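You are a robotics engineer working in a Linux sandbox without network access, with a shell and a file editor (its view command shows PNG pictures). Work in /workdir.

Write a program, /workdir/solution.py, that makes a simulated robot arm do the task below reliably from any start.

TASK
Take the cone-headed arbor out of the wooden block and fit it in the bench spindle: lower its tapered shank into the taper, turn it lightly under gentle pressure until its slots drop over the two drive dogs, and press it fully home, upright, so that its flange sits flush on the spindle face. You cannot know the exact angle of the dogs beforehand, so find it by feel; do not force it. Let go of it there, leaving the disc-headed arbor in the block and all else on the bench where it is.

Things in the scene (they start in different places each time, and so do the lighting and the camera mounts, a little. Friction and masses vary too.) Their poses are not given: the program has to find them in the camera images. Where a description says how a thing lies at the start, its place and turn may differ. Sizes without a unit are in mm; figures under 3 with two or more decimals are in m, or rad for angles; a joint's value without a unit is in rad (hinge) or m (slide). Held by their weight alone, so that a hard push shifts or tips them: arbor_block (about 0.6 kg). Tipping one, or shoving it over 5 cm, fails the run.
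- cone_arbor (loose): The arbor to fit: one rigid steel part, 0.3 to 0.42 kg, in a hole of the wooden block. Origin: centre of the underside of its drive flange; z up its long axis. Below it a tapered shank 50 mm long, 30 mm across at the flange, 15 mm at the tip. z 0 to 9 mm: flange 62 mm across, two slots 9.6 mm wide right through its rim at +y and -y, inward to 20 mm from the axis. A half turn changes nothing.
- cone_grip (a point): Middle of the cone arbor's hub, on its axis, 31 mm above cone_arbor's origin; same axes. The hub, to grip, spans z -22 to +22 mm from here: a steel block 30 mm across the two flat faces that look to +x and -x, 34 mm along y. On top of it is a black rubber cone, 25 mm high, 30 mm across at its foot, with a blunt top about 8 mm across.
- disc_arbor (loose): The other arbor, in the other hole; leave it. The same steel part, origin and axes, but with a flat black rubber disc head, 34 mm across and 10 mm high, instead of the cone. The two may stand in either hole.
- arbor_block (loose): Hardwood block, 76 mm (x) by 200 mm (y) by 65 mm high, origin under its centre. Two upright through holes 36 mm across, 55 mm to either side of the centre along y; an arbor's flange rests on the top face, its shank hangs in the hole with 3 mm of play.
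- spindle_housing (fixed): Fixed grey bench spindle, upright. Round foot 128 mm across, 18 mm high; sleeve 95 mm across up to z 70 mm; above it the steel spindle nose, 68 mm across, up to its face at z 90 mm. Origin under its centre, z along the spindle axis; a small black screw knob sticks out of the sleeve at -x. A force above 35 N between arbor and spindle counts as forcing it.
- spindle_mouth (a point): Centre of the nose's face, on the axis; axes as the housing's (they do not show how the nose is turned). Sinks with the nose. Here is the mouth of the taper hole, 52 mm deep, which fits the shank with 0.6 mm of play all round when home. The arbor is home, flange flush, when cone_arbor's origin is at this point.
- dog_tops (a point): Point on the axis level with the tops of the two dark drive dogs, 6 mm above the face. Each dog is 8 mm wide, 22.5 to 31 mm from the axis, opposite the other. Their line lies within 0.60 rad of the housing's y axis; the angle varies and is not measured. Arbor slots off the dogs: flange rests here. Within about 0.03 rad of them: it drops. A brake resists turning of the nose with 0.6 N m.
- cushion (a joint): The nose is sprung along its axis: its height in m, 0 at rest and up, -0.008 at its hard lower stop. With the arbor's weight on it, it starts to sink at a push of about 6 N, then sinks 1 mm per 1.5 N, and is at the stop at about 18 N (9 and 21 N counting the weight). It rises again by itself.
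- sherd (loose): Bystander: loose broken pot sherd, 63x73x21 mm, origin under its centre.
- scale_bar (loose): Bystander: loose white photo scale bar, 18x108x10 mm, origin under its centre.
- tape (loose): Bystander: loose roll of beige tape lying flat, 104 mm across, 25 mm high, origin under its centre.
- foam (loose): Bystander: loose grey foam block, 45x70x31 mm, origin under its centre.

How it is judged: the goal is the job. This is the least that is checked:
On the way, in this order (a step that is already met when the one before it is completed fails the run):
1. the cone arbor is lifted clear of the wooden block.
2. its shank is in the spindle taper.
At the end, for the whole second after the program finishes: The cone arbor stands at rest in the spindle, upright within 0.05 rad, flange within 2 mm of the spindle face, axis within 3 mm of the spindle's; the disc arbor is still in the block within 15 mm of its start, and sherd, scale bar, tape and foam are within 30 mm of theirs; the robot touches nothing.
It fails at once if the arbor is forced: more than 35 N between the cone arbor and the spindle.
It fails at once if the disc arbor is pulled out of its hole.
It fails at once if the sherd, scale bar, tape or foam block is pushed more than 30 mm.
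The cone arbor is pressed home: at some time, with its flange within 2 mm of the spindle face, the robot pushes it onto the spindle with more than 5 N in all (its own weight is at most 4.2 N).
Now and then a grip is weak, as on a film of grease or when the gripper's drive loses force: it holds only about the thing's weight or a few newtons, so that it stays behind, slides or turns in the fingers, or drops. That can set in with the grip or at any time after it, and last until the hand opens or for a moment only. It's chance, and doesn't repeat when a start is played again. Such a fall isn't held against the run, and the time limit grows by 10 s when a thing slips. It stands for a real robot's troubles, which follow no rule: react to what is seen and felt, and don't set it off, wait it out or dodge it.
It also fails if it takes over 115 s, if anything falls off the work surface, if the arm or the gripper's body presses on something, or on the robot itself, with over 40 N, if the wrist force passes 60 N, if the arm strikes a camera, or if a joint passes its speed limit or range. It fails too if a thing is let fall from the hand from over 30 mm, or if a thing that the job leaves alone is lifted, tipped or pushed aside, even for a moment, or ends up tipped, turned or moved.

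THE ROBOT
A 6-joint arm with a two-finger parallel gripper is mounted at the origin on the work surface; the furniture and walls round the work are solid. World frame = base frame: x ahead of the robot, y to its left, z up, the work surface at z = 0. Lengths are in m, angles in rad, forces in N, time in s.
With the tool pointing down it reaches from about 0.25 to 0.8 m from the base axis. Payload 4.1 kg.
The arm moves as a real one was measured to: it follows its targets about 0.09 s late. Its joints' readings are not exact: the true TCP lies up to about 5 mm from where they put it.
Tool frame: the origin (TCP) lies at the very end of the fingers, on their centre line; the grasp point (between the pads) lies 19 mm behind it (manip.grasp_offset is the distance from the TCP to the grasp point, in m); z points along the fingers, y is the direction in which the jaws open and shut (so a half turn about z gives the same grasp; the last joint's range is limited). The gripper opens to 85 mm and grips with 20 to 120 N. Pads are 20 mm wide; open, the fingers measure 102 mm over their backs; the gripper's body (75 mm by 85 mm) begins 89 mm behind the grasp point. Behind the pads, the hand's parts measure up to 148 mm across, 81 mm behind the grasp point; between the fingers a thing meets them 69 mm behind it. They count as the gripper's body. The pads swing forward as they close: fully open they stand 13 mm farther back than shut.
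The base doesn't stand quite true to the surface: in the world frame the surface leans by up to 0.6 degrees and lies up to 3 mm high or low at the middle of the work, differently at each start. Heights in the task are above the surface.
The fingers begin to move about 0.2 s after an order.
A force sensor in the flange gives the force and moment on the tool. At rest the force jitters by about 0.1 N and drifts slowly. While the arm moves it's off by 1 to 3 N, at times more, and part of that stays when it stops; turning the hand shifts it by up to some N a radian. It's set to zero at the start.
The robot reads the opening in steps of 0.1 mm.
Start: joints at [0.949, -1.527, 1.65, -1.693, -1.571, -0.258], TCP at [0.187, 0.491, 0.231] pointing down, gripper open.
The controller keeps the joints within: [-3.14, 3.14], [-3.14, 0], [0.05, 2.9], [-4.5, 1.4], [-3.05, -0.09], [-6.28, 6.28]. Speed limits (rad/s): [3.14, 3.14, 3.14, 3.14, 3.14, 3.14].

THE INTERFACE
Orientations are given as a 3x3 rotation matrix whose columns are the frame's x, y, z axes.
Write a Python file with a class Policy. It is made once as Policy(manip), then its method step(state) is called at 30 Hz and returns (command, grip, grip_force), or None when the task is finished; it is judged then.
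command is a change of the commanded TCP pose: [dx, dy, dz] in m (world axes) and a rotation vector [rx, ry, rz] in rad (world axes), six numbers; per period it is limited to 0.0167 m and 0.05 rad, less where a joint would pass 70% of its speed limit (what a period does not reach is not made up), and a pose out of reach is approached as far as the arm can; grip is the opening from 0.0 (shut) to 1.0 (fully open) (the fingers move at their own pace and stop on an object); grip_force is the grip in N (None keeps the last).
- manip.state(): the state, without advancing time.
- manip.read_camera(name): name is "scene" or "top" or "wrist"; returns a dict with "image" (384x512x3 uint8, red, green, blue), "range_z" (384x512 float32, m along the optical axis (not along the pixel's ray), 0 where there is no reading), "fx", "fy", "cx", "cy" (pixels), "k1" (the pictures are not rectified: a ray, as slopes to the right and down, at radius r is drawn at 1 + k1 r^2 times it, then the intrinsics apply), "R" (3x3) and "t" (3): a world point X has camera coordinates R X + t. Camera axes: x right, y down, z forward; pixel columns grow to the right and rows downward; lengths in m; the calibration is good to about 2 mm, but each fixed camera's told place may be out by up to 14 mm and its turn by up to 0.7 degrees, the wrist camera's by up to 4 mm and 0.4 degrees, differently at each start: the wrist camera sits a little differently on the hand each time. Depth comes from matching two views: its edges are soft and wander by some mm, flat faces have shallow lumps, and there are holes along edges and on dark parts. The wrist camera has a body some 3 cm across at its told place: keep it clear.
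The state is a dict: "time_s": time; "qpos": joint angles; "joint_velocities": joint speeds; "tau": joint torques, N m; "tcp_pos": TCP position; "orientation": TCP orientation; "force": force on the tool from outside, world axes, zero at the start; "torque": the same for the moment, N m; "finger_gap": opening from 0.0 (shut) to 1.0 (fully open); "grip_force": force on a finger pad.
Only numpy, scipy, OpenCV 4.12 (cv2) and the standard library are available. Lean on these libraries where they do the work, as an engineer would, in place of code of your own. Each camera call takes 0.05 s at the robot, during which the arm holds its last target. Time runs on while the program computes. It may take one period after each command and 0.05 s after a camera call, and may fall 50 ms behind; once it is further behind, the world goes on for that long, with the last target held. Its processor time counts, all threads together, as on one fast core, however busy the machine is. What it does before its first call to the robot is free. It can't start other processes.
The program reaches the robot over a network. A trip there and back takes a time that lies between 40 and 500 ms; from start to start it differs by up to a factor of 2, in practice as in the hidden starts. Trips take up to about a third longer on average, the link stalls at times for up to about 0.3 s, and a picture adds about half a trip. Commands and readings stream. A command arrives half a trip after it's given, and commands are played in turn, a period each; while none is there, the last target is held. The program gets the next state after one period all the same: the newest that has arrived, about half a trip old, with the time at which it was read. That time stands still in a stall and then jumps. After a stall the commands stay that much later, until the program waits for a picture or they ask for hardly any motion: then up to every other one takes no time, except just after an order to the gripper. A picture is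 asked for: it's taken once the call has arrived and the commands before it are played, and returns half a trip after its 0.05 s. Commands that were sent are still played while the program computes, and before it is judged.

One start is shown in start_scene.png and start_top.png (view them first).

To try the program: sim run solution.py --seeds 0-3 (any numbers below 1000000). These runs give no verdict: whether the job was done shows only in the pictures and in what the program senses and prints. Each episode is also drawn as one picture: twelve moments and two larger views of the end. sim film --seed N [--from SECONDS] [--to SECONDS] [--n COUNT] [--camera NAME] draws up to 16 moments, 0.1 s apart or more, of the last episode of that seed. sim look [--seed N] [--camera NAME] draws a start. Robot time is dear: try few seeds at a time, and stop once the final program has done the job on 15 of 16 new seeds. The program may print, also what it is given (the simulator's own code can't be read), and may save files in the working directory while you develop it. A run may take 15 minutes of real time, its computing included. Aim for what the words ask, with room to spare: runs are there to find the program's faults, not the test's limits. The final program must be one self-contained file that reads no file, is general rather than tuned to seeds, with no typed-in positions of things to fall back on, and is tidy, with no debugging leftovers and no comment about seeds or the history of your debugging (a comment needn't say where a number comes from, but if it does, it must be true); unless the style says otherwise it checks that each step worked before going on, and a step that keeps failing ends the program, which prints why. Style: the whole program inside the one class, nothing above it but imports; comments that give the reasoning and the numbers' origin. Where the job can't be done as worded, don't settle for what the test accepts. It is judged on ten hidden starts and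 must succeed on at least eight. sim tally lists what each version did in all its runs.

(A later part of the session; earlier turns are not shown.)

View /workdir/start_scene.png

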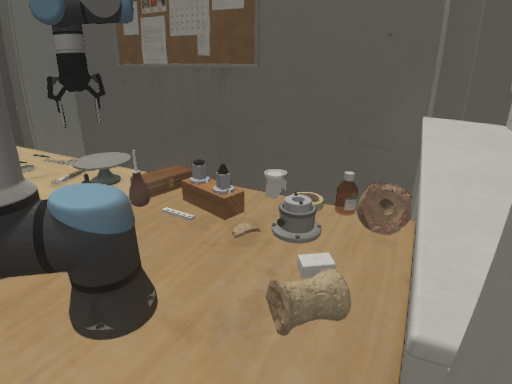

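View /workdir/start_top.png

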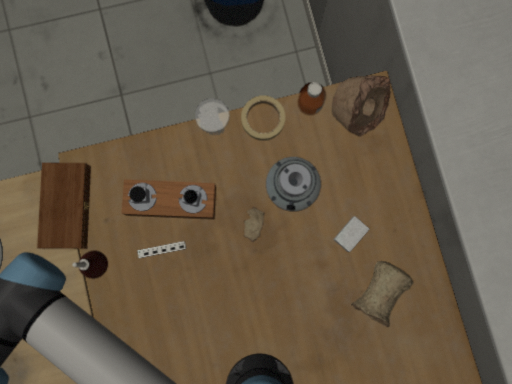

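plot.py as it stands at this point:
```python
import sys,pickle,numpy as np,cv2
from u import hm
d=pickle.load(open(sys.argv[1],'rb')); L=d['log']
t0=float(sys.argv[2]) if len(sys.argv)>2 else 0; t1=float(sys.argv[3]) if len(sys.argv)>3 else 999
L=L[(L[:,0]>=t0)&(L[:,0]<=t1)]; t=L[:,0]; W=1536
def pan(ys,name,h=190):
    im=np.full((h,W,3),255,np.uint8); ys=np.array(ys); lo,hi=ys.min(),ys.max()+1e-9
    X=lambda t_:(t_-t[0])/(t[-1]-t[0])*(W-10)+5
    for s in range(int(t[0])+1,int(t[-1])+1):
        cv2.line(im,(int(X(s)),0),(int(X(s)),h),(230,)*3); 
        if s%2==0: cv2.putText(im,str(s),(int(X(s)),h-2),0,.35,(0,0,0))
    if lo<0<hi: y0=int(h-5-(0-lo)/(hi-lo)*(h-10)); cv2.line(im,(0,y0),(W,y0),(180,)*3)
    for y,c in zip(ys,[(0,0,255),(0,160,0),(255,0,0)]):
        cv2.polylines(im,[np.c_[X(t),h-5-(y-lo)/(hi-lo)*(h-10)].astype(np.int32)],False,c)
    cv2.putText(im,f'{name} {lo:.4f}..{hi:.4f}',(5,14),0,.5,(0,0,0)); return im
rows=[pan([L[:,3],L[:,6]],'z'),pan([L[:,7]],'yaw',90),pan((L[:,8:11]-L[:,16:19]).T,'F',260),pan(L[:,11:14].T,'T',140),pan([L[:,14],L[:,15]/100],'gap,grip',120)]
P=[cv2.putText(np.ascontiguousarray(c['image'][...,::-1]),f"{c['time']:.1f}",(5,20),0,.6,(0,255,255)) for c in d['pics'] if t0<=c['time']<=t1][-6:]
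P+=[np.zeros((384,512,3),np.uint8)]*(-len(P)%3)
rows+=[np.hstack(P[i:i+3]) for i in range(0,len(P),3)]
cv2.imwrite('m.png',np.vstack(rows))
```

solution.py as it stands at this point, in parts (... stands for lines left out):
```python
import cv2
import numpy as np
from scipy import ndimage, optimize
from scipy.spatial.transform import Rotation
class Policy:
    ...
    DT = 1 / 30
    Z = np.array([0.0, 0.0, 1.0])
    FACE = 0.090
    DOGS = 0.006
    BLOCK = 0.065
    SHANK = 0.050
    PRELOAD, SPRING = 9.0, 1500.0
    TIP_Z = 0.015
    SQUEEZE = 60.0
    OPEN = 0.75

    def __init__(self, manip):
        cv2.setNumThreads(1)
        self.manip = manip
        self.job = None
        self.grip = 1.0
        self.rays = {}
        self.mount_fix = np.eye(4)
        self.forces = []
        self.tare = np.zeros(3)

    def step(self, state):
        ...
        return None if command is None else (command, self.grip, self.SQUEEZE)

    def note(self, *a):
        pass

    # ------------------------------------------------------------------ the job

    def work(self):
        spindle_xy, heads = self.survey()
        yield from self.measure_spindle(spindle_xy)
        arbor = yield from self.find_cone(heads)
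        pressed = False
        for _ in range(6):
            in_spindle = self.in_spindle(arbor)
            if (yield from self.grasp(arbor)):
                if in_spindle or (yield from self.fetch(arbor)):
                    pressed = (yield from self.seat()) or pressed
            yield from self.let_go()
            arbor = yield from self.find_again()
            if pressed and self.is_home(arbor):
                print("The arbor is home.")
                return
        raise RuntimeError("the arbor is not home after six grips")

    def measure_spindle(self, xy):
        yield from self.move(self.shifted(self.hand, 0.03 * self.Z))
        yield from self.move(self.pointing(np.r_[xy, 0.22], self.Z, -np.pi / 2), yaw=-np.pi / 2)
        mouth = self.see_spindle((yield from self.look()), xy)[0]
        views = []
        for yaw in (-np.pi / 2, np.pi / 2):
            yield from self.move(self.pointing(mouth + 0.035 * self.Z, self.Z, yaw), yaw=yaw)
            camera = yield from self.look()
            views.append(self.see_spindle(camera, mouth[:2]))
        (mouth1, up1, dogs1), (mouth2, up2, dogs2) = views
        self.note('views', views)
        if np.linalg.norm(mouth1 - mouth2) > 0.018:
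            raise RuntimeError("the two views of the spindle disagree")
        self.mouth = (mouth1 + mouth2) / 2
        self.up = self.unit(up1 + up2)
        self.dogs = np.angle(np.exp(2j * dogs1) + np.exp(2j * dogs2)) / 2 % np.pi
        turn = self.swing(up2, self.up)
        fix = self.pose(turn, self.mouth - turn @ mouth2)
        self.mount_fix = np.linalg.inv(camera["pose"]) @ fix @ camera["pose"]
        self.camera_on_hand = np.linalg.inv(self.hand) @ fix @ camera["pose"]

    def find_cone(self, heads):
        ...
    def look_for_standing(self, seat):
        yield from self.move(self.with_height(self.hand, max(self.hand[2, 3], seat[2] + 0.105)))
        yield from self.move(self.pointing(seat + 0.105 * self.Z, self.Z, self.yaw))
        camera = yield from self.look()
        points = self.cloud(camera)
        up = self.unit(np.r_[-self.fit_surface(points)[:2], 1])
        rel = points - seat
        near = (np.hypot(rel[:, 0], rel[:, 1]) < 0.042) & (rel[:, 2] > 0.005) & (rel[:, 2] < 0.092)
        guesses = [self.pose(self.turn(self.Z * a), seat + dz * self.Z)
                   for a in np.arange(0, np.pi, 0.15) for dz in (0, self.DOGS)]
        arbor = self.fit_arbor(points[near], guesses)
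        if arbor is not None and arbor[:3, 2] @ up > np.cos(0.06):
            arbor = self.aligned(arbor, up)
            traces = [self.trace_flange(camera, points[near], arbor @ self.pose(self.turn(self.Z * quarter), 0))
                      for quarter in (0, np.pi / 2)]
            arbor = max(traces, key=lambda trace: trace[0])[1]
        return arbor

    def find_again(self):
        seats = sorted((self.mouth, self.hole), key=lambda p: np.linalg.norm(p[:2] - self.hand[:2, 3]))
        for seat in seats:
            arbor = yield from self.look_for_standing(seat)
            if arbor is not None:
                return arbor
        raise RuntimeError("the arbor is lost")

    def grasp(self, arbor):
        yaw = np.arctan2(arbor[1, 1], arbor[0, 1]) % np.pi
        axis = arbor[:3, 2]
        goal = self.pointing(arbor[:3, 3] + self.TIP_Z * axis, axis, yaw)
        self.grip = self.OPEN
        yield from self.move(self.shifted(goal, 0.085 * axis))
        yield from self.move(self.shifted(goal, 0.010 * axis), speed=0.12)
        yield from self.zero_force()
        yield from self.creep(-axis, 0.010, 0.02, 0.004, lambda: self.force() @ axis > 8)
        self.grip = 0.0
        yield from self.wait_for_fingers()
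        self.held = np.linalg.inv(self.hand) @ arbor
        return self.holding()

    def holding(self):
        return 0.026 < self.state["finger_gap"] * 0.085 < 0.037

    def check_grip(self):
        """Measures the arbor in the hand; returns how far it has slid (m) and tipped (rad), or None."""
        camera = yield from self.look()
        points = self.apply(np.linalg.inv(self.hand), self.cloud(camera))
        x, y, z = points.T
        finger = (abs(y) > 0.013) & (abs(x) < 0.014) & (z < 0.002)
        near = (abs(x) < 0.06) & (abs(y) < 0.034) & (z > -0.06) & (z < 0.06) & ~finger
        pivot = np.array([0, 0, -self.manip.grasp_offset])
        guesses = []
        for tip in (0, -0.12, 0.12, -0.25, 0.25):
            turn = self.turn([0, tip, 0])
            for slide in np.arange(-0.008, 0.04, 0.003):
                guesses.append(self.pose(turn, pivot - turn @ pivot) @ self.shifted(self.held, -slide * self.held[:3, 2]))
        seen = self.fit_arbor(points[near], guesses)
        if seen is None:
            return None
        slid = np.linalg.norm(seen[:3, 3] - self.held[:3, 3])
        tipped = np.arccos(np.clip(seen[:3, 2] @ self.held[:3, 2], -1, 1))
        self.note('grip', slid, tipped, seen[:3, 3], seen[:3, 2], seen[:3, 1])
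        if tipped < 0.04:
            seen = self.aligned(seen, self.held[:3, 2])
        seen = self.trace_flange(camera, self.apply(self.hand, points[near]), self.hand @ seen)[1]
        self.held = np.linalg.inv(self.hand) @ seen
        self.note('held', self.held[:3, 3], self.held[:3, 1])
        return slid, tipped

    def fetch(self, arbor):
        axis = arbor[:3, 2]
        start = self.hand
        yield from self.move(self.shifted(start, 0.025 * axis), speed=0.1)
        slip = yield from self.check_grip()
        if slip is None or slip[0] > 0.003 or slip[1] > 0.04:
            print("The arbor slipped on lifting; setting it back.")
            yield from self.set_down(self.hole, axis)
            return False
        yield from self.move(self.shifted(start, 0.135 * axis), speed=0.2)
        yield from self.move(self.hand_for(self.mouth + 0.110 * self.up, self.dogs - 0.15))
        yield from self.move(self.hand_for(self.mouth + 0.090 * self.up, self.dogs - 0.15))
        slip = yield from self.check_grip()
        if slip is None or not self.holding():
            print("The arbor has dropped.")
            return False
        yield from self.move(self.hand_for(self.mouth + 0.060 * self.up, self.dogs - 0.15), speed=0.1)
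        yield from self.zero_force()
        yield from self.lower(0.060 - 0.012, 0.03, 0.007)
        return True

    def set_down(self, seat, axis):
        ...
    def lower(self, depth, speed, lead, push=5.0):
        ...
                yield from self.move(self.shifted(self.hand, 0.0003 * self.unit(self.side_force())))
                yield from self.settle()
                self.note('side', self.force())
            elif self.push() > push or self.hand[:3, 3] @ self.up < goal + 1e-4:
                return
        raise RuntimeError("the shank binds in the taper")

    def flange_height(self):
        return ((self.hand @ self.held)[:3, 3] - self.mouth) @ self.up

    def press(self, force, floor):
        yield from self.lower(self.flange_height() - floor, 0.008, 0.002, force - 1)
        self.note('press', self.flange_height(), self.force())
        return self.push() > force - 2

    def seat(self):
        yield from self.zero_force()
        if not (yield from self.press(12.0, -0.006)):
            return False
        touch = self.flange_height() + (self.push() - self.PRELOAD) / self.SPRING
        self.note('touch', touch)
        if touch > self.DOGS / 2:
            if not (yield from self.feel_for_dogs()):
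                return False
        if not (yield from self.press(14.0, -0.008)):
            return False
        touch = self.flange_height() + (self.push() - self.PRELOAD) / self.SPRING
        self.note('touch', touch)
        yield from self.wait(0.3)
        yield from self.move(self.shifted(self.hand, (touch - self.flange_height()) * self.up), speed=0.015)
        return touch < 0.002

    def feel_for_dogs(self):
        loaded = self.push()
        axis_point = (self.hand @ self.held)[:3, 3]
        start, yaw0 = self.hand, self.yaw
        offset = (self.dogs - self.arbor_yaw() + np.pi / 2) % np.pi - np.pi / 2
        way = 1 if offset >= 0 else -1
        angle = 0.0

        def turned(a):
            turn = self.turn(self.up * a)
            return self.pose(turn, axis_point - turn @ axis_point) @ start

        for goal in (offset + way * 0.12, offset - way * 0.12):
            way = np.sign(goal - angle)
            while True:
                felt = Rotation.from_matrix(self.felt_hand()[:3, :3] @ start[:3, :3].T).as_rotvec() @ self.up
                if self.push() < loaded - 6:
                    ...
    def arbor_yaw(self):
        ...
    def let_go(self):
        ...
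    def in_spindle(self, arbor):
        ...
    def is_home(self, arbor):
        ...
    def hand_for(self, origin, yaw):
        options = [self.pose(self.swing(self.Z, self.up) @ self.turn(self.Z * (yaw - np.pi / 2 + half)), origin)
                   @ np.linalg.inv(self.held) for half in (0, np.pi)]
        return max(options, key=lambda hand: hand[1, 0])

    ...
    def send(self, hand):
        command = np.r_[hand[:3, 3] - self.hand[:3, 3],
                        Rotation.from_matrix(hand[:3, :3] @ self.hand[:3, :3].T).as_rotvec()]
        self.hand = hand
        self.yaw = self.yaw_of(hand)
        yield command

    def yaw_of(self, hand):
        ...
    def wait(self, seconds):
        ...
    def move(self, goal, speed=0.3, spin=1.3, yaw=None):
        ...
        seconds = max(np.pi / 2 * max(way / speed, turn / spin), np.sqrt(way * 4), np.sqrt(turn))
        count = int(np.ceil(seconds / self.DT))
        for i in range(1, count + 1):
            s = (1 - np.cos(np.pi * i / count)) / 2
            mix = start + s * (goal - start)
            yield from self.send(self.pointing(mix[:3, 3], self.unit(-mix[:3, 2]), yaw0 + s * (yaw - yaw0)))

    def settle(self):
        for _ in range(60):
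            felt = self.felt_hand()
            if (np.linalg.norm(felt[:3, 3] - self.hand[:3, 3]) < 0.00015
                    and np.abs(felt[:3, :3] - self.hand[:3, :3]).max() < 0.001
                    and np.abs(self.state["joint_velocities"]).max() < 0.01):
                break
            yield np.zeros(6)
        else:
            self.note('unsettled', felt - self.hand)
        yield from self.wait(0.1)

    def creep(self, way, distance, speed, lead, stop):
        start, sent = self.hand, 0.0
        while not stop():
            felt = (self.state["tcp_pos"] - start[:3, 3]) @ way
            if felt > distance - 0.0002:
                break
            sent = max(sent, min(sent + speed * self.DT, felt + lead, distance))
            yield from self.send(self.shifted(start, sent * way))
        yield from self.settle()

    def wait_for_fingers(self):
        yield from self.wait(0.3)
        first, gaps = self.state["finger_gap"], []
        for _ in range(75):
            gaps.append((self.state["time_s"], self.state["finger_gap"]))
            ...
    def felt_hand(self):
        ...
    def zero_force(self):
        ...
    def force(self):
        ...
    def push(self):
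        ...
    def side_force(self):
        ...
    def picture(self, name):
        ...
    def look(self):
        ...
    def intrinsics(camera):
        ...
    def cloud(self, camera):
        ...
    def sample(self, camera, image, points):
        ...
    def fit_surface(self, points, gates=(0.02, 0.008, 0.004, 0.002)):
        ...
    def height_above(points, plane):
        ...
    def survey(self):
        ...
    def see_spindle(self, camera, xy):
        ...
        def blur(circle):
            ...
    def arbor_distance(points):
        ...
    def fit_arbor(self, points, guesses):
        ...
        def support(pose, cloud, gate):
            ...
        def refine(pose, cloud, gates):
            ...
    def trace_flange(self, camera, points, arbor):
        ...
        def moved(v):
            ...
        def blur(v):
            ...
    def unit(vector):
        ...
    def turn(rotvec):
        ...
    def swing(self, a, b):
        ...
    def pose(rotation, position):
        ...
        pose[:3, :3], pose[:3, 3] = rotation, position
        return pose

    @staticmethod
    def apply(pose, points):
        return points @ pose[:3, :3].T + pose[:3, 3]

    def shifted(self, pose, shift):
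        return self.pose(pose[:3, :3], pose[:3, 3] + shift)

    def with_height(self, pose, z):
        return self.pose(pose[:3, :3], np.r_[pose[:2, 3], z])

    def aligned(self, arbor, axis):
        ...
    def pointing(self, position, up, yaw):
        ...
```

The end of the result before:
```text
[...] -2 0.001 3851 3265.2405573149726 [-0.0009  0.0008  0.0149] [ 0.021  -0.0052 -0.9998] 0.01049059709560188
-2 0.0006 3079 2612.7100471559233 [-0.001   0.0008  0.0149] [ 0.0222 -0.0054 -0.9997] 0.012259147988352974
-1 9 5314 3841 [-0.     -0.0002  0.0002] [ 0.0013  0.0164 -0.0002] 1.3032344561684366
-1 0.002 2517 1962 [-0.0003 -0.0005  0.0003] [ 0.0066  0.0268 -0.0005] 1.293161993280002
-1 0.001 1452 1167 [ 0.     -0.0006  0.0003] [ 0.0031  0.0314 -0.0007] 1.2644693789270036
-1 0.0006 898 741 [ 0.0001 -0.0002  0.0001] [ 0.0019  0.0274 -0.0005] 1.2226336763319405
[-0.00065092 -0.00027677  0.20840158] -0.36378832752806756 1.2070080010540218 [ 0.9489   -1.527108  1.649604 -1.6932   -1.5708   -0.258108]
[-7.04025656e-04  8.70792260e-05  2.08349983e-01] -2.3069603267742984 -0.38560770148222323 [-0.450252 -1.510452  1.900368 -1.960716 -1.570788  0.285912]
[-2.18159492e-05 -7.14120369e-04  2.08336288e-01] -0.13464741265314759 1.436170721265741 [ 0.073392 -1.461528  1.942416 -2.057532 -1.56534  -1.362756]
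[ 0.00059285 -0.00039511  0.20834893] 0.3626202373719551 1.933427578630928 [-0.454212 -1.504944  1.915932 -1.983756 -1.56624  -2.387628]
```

```bash
cd /workdir; python3 - <<'E'
import re
s=open('solution.py').read()
def rep(name,new):
    global s
    m=re.search(r'    def %s\(self.*?(?=\n    (def |@static|# ---))'%name,s,re.S)
    s=s[:m.start()]+new.strip('\n')+'\n'+s[m.end():]
rep('work','''
    def work(self):
        spindle_xy, heads = self.survey()
        yield from self.measure_lag()
        yield from self.measure_spindle(spindle_xy)
        arbor = yield from self.find_cone(heads)
        for _ in range(6):
            pressed = False
            if (yield from self.grasp(arbor)):
                if self.in_spindle(arbor) or ((yield from self.lift()) and (yield from self.insert())):
                    pressed = yield from self.seat()
            yield from self.let_go()
            arbor = yield from self.find_again()
            if pressed and self.is_home(arbor):
                print("The arbor is home.")
                return
        raise RuntimeError("the arbor is not home after six grips")

    def measure_lag(self):
        yield from self.move(self.shifted(self.hand, 0.02 * self.Z))
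        self.lag = 0.0
        while np.linalg.norm(self.state["tcp_pos"] - self.hand[:3, 3]) > 0.0002:
            if self.lag > 3:
                raise RuntimeError("the arm does not follow its commands")
            self.lag += self.DT
            yield np.zeros(6)
        self.note('lag', self.lag)
''')
s=s.replace("        yield from self.move(self.shifted(self.hand, 0.03 * self.Z))\n","")
s=s.replace('''np.cos(0.06):
            arbor = self.aligned(arbor, up)
            traces = [self.trace_flange(camera, points[near], arbor @ self.pose(self.turn(self.Z * quarter), 0))
                      for quarter in (0, np.pi / 2)]
            arbor = max(traces, key=lambda trace: trace[0])[1]
''','''np.cos(0.06):
            arbor = self.aligned(arbor, up)
            if not self.in_spindle(arbor):
                traces = [self.trace_flange(camera, points[near], arbor @ self.QUARTER),
                          self.trace_flange(camera, points[near], arbor)]
                arbor = max([(0.3, arbor)] + traces, key=lambda trace: trace[0])[1]
''')
s=s.replace("    OPEN = 0.75\n","    OPEN = 0.75\n    QUARTER = np.array([[0.0, -1, 0, 0], [1, 0, 0, 0], [0, 0, 1, 0], [0, 0, 0, 1]])\n")
s=s.replace("        self.tare = np.zeros(3)\n","        self.tare = np.zeros(3)\n        self.moved_at = 0.0\n")
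rep('grasp','''
    def grasp(self, arbor):
        yaw = np.arctan2(arbor[1, 1], arbor[0, 1])
        yaw += np.pi * round((np.clip(self.yaw, 0.8, 2.3) - yaw) / np.pi)
        axis = arbor[:3, 2]
        goal = self.pointing(arbor[:3, 3] + self.TIP_Z * axis, axis, yaw)
        self.grip = self.OPEN
        yield from self.move(self.shifted(goal, 0.085 * axis))
        yield from self.move(self.shifted(goal, 0.008 * axis), speed=0.12)
        yield from self.zero_force()
        yield from self.creep(-axis, 0.008, 0.02, 0.004, lambda: self.force() @ axis > 8)
        self.held = np.linalg.inv(self.hand) @ arbor
        return (yield from self.close())

    def close(self):
        self.grip = 0.0
        yield from self.wait_for_fingers()
        width = self.state["finger_gap"] * 0.085
        self.note('width', width)
        if (width > 0.032) == (abs(self.held[1, 0]) > 0.7):
            self.held = self.held @ self.QUARTER
        return 0.027 < width < 0.037
''')
rep('holding','''
    def holding(self):
        return self.state["finger_gap"] > 0.08
''')
rep('check_grip','''
    def check_grip(self):
        """Measures the arbor in the hand; says whether it is still as it was."""
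        camera = yield from self.look()
        camera["pose"] = self.camera_on_hand
        points = self.cloud(camera)
        x, y, z = points.T
        finger = (abs(y) > 0.013) & (abs(x) < 0.014) & (z < 0.002)
        points = points[(abs(x) < 0.06) & (abs(y) < 0.034) & (z > -0.06) & (z < 0.075) & ~finger]
        pads = -self.manip.grasp_offset * self.Z
        guesses = [self.about(pads, [0, tip, 0]) @ self.shifted(self.held, -slide * self.held[:3, 2])
                   for tip in (0, -0.12, 0.12, -0.25, 0.25) for slide in np.arange(-0.009, 0.06, 0.003)]
        seen = self.fit_arbor(points, guesses) if self.holding() else None
        if seen is None:
            self.held = None
            return False
        seen = self.about(self.apply(seen, 0.025 * self.Z), [0, 0.023, 0]) @ seen
        slid = np.linalg.norm(seen[:3, 3] - self.held[:3, 3])
        tipped = np.linalg.norm(seen[:3, 2] - self.held[:3, 2])
        self.note('grip', slid, tipped, seen[:3, 3], seen[:3, 2], seen[:3, 1])
        if slid > 0.0025 or tipped > 0.025:
            print("The arbor has slipped in the fingers.")
            self.held = seen
            return False
        sharpness, traced = self.trace_flange(camera, points, self.aligned(seen, self.held[:3, 2]))
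        if sharpness > 0.7:
            self.held = traced
            self.note('held', self.held[:3, 3], self.held[:3, 1])
        return True
''')
rep('fetch','''
    def lift(self):
        start, axis = self.hand, (self.hand @ self.held)[:3, 2]
        for rise, speed in ((0.02, 0.08), (0.135, 0.18)):
            yield from self.move(self.shifted(start, rise * axis), speed=speed)
            if not (yield from self.check_grip()):
                if self.held is not None:
                    yield from self.lower_into(self.hole, axis)
                return False
        return True

    def insert(self):
        for _ in range(3):
            yield from self.move(self.hand_for(self.mouth + 0.110 * self.up, self.dogs - 0.15), speed=0.35)
            firm = yield from self.check_grip()
            if self.held is None:
                return False
            yield from self.move(self.hand_for(self.mouth + 0.060 * self.up, self.dogs - 0.15), speed=0.12)
            yield from self.zero_force()
            if (yield from self.lower(self.flange_height() - self.DOGS - 0.003, 0.03, 0.007, 5.0)) and firm:
                if self.flange_height() < self.DOGS + 0.004:
                    return self.holding()
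            yield from self.check_grip()
            if self.held is None or self.flange_height() < 0.025:
                return False
        raise RuntimeError("the shank does not go into the taper")
''')
rep('set_down','''
    def lower_into(self, seat, axis):
        arbor = self.aligned(self.hand @ self.held, axis)
        height = (arbor[:3, 3] - seat) @ axis
        if height > 0.06:
            yield from self.move(self.pose(arbor[:3, :3], seat + 0.06 * axis) @ np.linalg.inv(self.held), speed=0.15)
        yield from self.zero_force()
        yield from self.creep(-axis, min(height, 0.06) - 0.002, 0.03, 0.004, lambda: self.force() @ axis > 6)
''')
rep('lower','''
    def lower(self, depth, speed, lead, push):
        goal = self.hand[:3, 3] @ self.up - depth

        def rubs(limit):
            return np.linalg.norm(self.side_force()) > limit + 0.3 * max(self.push(), 0)

        for _ in range(12):
            if rubs(3):
                self.note('side', self.force())
                yield from self.move(self.shifted(self.hand, min(0.001, np.linalg.norm(self.side_force()) / 12000) * self.unit(self.side_force())))
                yield from self.settle()
            elif self.push() > push or self.hand[:3, 3] @ self.up < goal + 1e-4:
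                return True
            else:
                yield from self.creep(-self.up, self.hand[:3, 3] @ self.up - goal, speed, lead,
                                      lambda: self.push() > push or rubs(4))
        return False
''')
rep('flange_height','''
    def flange_height(self):
        return ((self.felt_hand() @ self.held)[:3, 3] - self.mouth) @ self.up
''')
rep('press','''
    def press(self, force):
        free = yield from self.lower(self.flange_height() + 0.012, 0.008, 0.002, force)
        if not free or self.push() < force:
            return None
        touch = self.flange_height() + (self.push() - self.PRELOAD) / self.SPRING
        self.note('press', self.flange_height(), touch, self.force())
        return touch
''')
rep('seat','''
    def seat(self):
        if self.regripped():
            yield from self.move(self.shifted(self.hand, 0.003 * self.up), speed=0.02)
        yield from self.zero_force()
        touch = yield from self.press(9.5)
        if touch is not None and abs(touch - self.DOGS) < 0.002:
            touch = 0.0 if (yield from self.feel_for_dogs()) else None
        if touch is not None and abs(touch) < 0.002:
            touch = yield from self.press(13.0)
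        home = touch is not None and abs(touch) < 0.002
        if home:
            yield from self.wait(0.3)
        if self.push() > self.PRELOAD:
            yield from self.move(self.shifted(self.hand, (self.push() - 6) / self.SPRING * self.up), speed=0.015)
        return home

    def regripped(self):
        return self.flange_height() < self.DOGS + 0.0015
''')
s=s.replace("if self.push() < loaded - 6:","if self.push() < loaded / 2:")
s=s.replace('''            turn = self.turn(self.up * a)
            return self.pose(turn, axis_point - turn @ axis_point) @ start''','''            return self.about(axis_point, a * self.up) @ start''')
s=s.replace('''    def shifted(self''','''    def about(self, point, rotvec):
        turn = self.turn(rotvec)
        return self.pose(turn, point - turn @ point)

    def shifted(self''')
s=s.replace('''        self.yaw = self.yaw_of(hand)
''','''        self.yaw = self.yaw_of(hand)
        self.moved_at = self.state["time_s"]
''')
rep('settle','''
    def settle(self):
        for _ in range(75):
            if (self.state["time_s"] > self.moved_at + self.lag + 0.1
                    and np.linalg.norm(self.state["tcp_pos"] - self.hand[:3, 3]) < 0.002
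                    and np.abs(self.state["joint_velocities"]).max() < 0.01):
                return
            yield np.zeros(6)
        self.note('unsettled')
''')
rep('creep','''
    def creep(self, way, distance, speed, lead, stop):
        start, felt_start, sent = self.hand, np.array(self.state["tcp_pos"]), 0.0
        deadline = self.state["time_s"] + 3 + 2 * distance / min(speed, lead / self.lag)
        while sent < distance and not stop() and self.state["time_s"] < deadline:
            felt = (self.state["tcp_pos"] - felt_start) @ way
            sent = max(sent, min(sent + speed * self.DT, felt + lead, distance))
            yield from self.send(self.shifted(start, sent * way))
        yield from self.settle()
''')
s=s.replace("max(options, key=lambda hand: hand[1, 0])","min(options, key=lambda hand: abs(self.yaw_of(hand) - np.clip(self.yaw, 1.2, 1.9)))")
open('solution.py','w').write(s)
E
cat solution.py devtail.py > dev.py; sim run dev.py --seeds 2-7
```

```text
seed 2: ran (40.32 s, 0.3 s of it while the program computed)
  peaks (forces smoothed over 0.04 s; joint_speed as a share of its limit): {'wrist_N': 12.26, 'joint_speed': 0.41}
  printed:
    0.9 lag 0.3
    19.6 width 0.0277
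    20.6 grip 0.0007 0.001 [-0.0007 -0.      0.0151] [-0.001   0.0001 -1.    ] [-0.9993 -0.0387  0.001 ]
    20.6 held [-0.0006  0.      0.0156] [-1.     -0.0049 -0.    ]
    22.3 grip 0.0006 0.0025 [-0.0009 -0.0001  0.0151] [ 0.0016 -0.002  -1.    ] [-0.9992 -0.0411 -0.0015]
    25.0 grip 0.0005 0.0037 [-0.0007  0.      0.0151] [-0.0013 -0.0035 -1.    ] [-0.9995 -0.0323  0.0014]
    30.4 press 0.0038 0.0055 [-2.7546  1.6578 11.5481]
    32.6 drop 0.1372 0.1563 0.15 [-0.8193  0.5993  4.773 ]
    35.2 press -0.0046 -0.0009 [-3.0924  2.6207 14.6008]
    38.8 final [-0.0002 -0.0002  0.0003] [-0.0002  0.0003 -0.    ]
    The arbor is home.
    d/run_0.03919.pkl
seed 3: ran (38.92 s, 0.21 s of it while the program computed)
  peaks (forces smoothed over 0.04 s; joint_speed as a share of its limit): {'wrist_N': 11.54, 'joint_speed': 0.41}
  printed:
    1.0 lag 0.3333
    18.5 width 0.0275
    19.6 grip 0.0005 0.0041 [-0.0005  0.0001  0.015 ] [ 0.0017 -0.0037 -1.    ] [1.     0.0066 0.0016]
    19.6 held [-0.0004  0.      0.0154] [ 1.     -0.0022 -0.    ]
    21.3 grip 0.0004 0.0014 [-0.0005 -0.0001  0.0151] [ 0.0006 -0.0013 -1.    ] [0.9998 0.0177 0.0006]
    21.3 held [-0.0005  0.0001  0.0154] [1.     0.0016 0.    ]
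    23.4 grip 0.0005 0.0007 [-0.0005 -0.0001  0.0149] [ 0.0005 -0.0005 -1.    ] [0.9999 0.0128 0.0005]
    28.9 press 0.0045 0.0061 [-1.8306  1.1354 11.3928]
    31.3 drop 0.1488 0.1703 0.15 [1.4138 0.9254 5.2193]
    33.7 press -0.0036 0.0 [-2.8763  2.1683 14.4727]
    37.4 final [-0.0004  0.0001  0.0003] [-0. -0. -0.]
    The arbor is home.
    d/run_0.02164.pkl
seed 4: ran (38.48 s, 0.25 s of it while the program computed)
  peaks (forces smoothed over 0.04 s; joint_speed as a share of its limit): {'wrist_N': 12.83, 'joint_speed': 0.52}
  printed:
    0.9 lag 0.3
    18.5 width 0.0278
    19.5 grip 0.0006 0.0029 [-0.0005 -0.0001  0.0153] [-0.0021 -0.002  -1.    ] [-0.9997 -0.0239  0.0021]
    19.5 held [-0.0005  0.0001  0.0157] [-1.      0.0018  0.    ]
    21.2 grip 0.0005 0.0035 [-0.0006 -0.0001  0.0153] [ 0.0015 -0.0031 -1.    ] [-0.9999 -0.0121 -0.0015]
    23.4 grip 0.0004 0.0026 [-0.0005 -0.      0.0153] [-0.0001 -0.0026 -1.    ] [-0.9998 -0.0174  0.0001]
    28.8 press 0.0036 0.0054 [-2.7672  0.1669 11.7523]
    31.0 drop 0.1379 0.1563 0.15 [0.5768 0.0757 0.8004]
    33.5 press -0.0046 -0.001 [-3.1008  1.5873 14.4429]
    37.0 final [-0.0001 -0.0003  0.0004] [-0.0003 -0.0001  0.    ]
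    The arbor is home.
    d/run_0.03523.pkl
seed 5: ran (48.27 s, 0.12 s of it while the program computed)
  peaks (forces smoothed over 0.04 s; joint_speed as a share of its limit): {'wrist_N': 12.02, 'joint_speed': 0.41}
  printed:
    1.0 lag 0.4
    18.9 width 0.0278
    20.0 grip 0.0195 0.0074 [ 0.0002 -0.0001  0.0345] [-0.0074  0.0004 -1.    ] [-0.9999  0.0103  0.0074]
    The arbor has slipped in the fingers.
    26.9 width 0.0278
    28.0 grip 0.0003 0.0032 [-0.0002 -0.0001  0.0149] [ 0.001  -0.0031 -1.    ] [-0.9999 -0.0145 -0.0009]
    28.0 held [-0.0001  0.0001  0.0153] [-1.      0.0096  0.    ]
    29.8 grip 0.0005 0.0037 [-0.0003  0.0002  0.0148] [ 0.0018 -0.0032 -1.    ] [-0.9998 -0.021  -0.0017]
    29.8 held [-0.0003  0.      0.0153] [-1.     -0.0038  0.    ]
    31.5 grip 0.0005 0.0022 [-0.0002  0.0001  0.0148] [ 0.0016 -0.0016 -1.    ] [-0.9998 -0.0199 -0.0015]
    31.5 held [-0.0004  0.      0.0153] [-1.      0.0063  0.    ]
    37.5 press 0.0041 0.0058 [-2.647   0.4808 11.4396]
    40.1 drop 0.1534 0.1773 0.15 [ 0.0898 -0.3727  5.3169]
    43.0 press -0.004 -0.0 [-3.4367  0.6166 14.9083]
    46.7 final [-0.0003  0.0001  0.0002] [ 0.0002 -0.      0.    ]
    The arbor is home.
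    d/run_0.03076.pkl
seed 6: ran (53.28 s, 0.34 s of it while the program computed)
  peaks (forces smoothed over 0.04 s; joint_speed as a share of its limit): {'wrist_N': 11.05, 'joint_speed': 0.41}
  printed:
    0.9 lag 0.3
    18.7 width 0.0275
    19.7 grip 0.0006 0.0024 [-0.0003  0.0001  0.0156] [-0.0017 -0.0016 -1.    ] [-1.      0.0054  0.0017]
    19.7 held [-0.0003  0.      0.0159] [-0.9999  0.0172  0.    ]
    21.5 grip 0.0042 0.0037 [-0.0003 -0.      0.0201] [-0.0022 -0.003  -1.    ] [-1.     -0.0043  0.0022]
    The arbor has slipped in the fingers.
    33.5 width 0.0275
    34.5 grip 0.0004 0.0007 [-0.0003 -0.      0.0153] [ 0.0003 -0.0006 -1.    ] [-0.9999 -0.0156 -0.0003]
    34.5 held [-0.0002  0.      0.0156] [-1.      0.0034  0.    ]
    36.2 grip 0.0004 0.0041 [-0.0003  0.0001  0.0152] [-0.0004 -0.0041 -1.    ] [-0.9999 -0.0124  0.0004]
    36.2 held [-0.0002  0.0001  0.0156] [-1.     -0.0002  0.    ]
    38.3 grip 0.0005 0.0046 [-0.0003  0.0002  0.0152] [-0.0005 -0.0046 -1.    ] [-0.9998 -0.0187  0.0006]
    43.4 press 0.0045 0.0064 [-1.1508  0.6625 11.7529]
    45.7 drop 0.1324 0.161 0.15 [ 0.1209 -0.376   5.5893]
    48.2 press -0.0035 0.0005 [-2.6022  1.0867 15.1096]
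    51.8 final [-0.0003  0.0003  0.0003] [ 0.     -0.0001  0.    ]
    The arbor is home.
    d/run_-0.00030.pkl
seed 7: ran (40.08 s, 0.05 s of it while the program computed)
  peaks (forces smoothed over 0.04 s; joint_speed as a share of its limit): {'wrist_N': 10.8, 'joint_speed': 0.41}
  printed:
    0.9 lag 0.3333
    19.6 width 0.0275
    20.6 grip 0.0006 0.0031 [-0.0003 -0.0001  0.0155] [-0.0027 -0.0015 -1.    ] [ 1.      0.004  -0.0027]
    20.6 held [-0.0002 -0.      0.0159] [ 0.9999 -0.017   0.    ]
    22.3 grip 0.0004 0.005 [-0.0002 -0.0001  0.0155] [-0.0048 -0.0014 -1.    ] [ 1.      0.0041 -0.0048]
    22.3 held [-0.0004  0.      0.0158] [ 0.9999 -0.0101  0.    ]
    24.9 grip 0.0004 0.003 [-0.0003 -0.      0.0154] [-0.0016 -0.0026 -1.    ] [ 1.     -0.0025 -0.0016]
    30.4 press 0.0041 0.0059 [-2.1798  1.064  11.6528]
    32.5 drop 0.1256 0.147 0.15 [0.4446 0.6768 5.5197]
    34.9 press -0.0038 -0.0001 [-2.7963  0.9101 14.4688]
    38.6 final [-0.0002 -0.0003  0.0005] [-0.0002  0.0003 -0.    ]
    The arbor is home.
    d/run_0.00118.pkl
seed 2 drawn, picture: /workdir/pics/film_15_2.png
seed 3 drawn, picture: /workdir/pics/film_15_3.png
seed 4 drawn, picture: /workdir/pics/film_15_4.png
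seed 5 drawn, picture: /workdir/pics/film_15_5.png
seed 6 drawn, picture: /workdir/pics/film_15_6.png
seed 7 drawn, picture: /workdir/pics/film_15_7.png
6 run
```

```bash
cd /workdir; python3 plot.py d/run_0.03076.pkl 17 27; cp m.png m1.png; python3 plot.py d/run_-0.00030.pkl 17 33; python3 -c "
import cv2,numpy as np
cv2.imwrite('m.png',np.vstack([cv2.imread('m1.png')[:800],cv2.imread('m.png')[:1184]]))"
```

View /workdir/m.png

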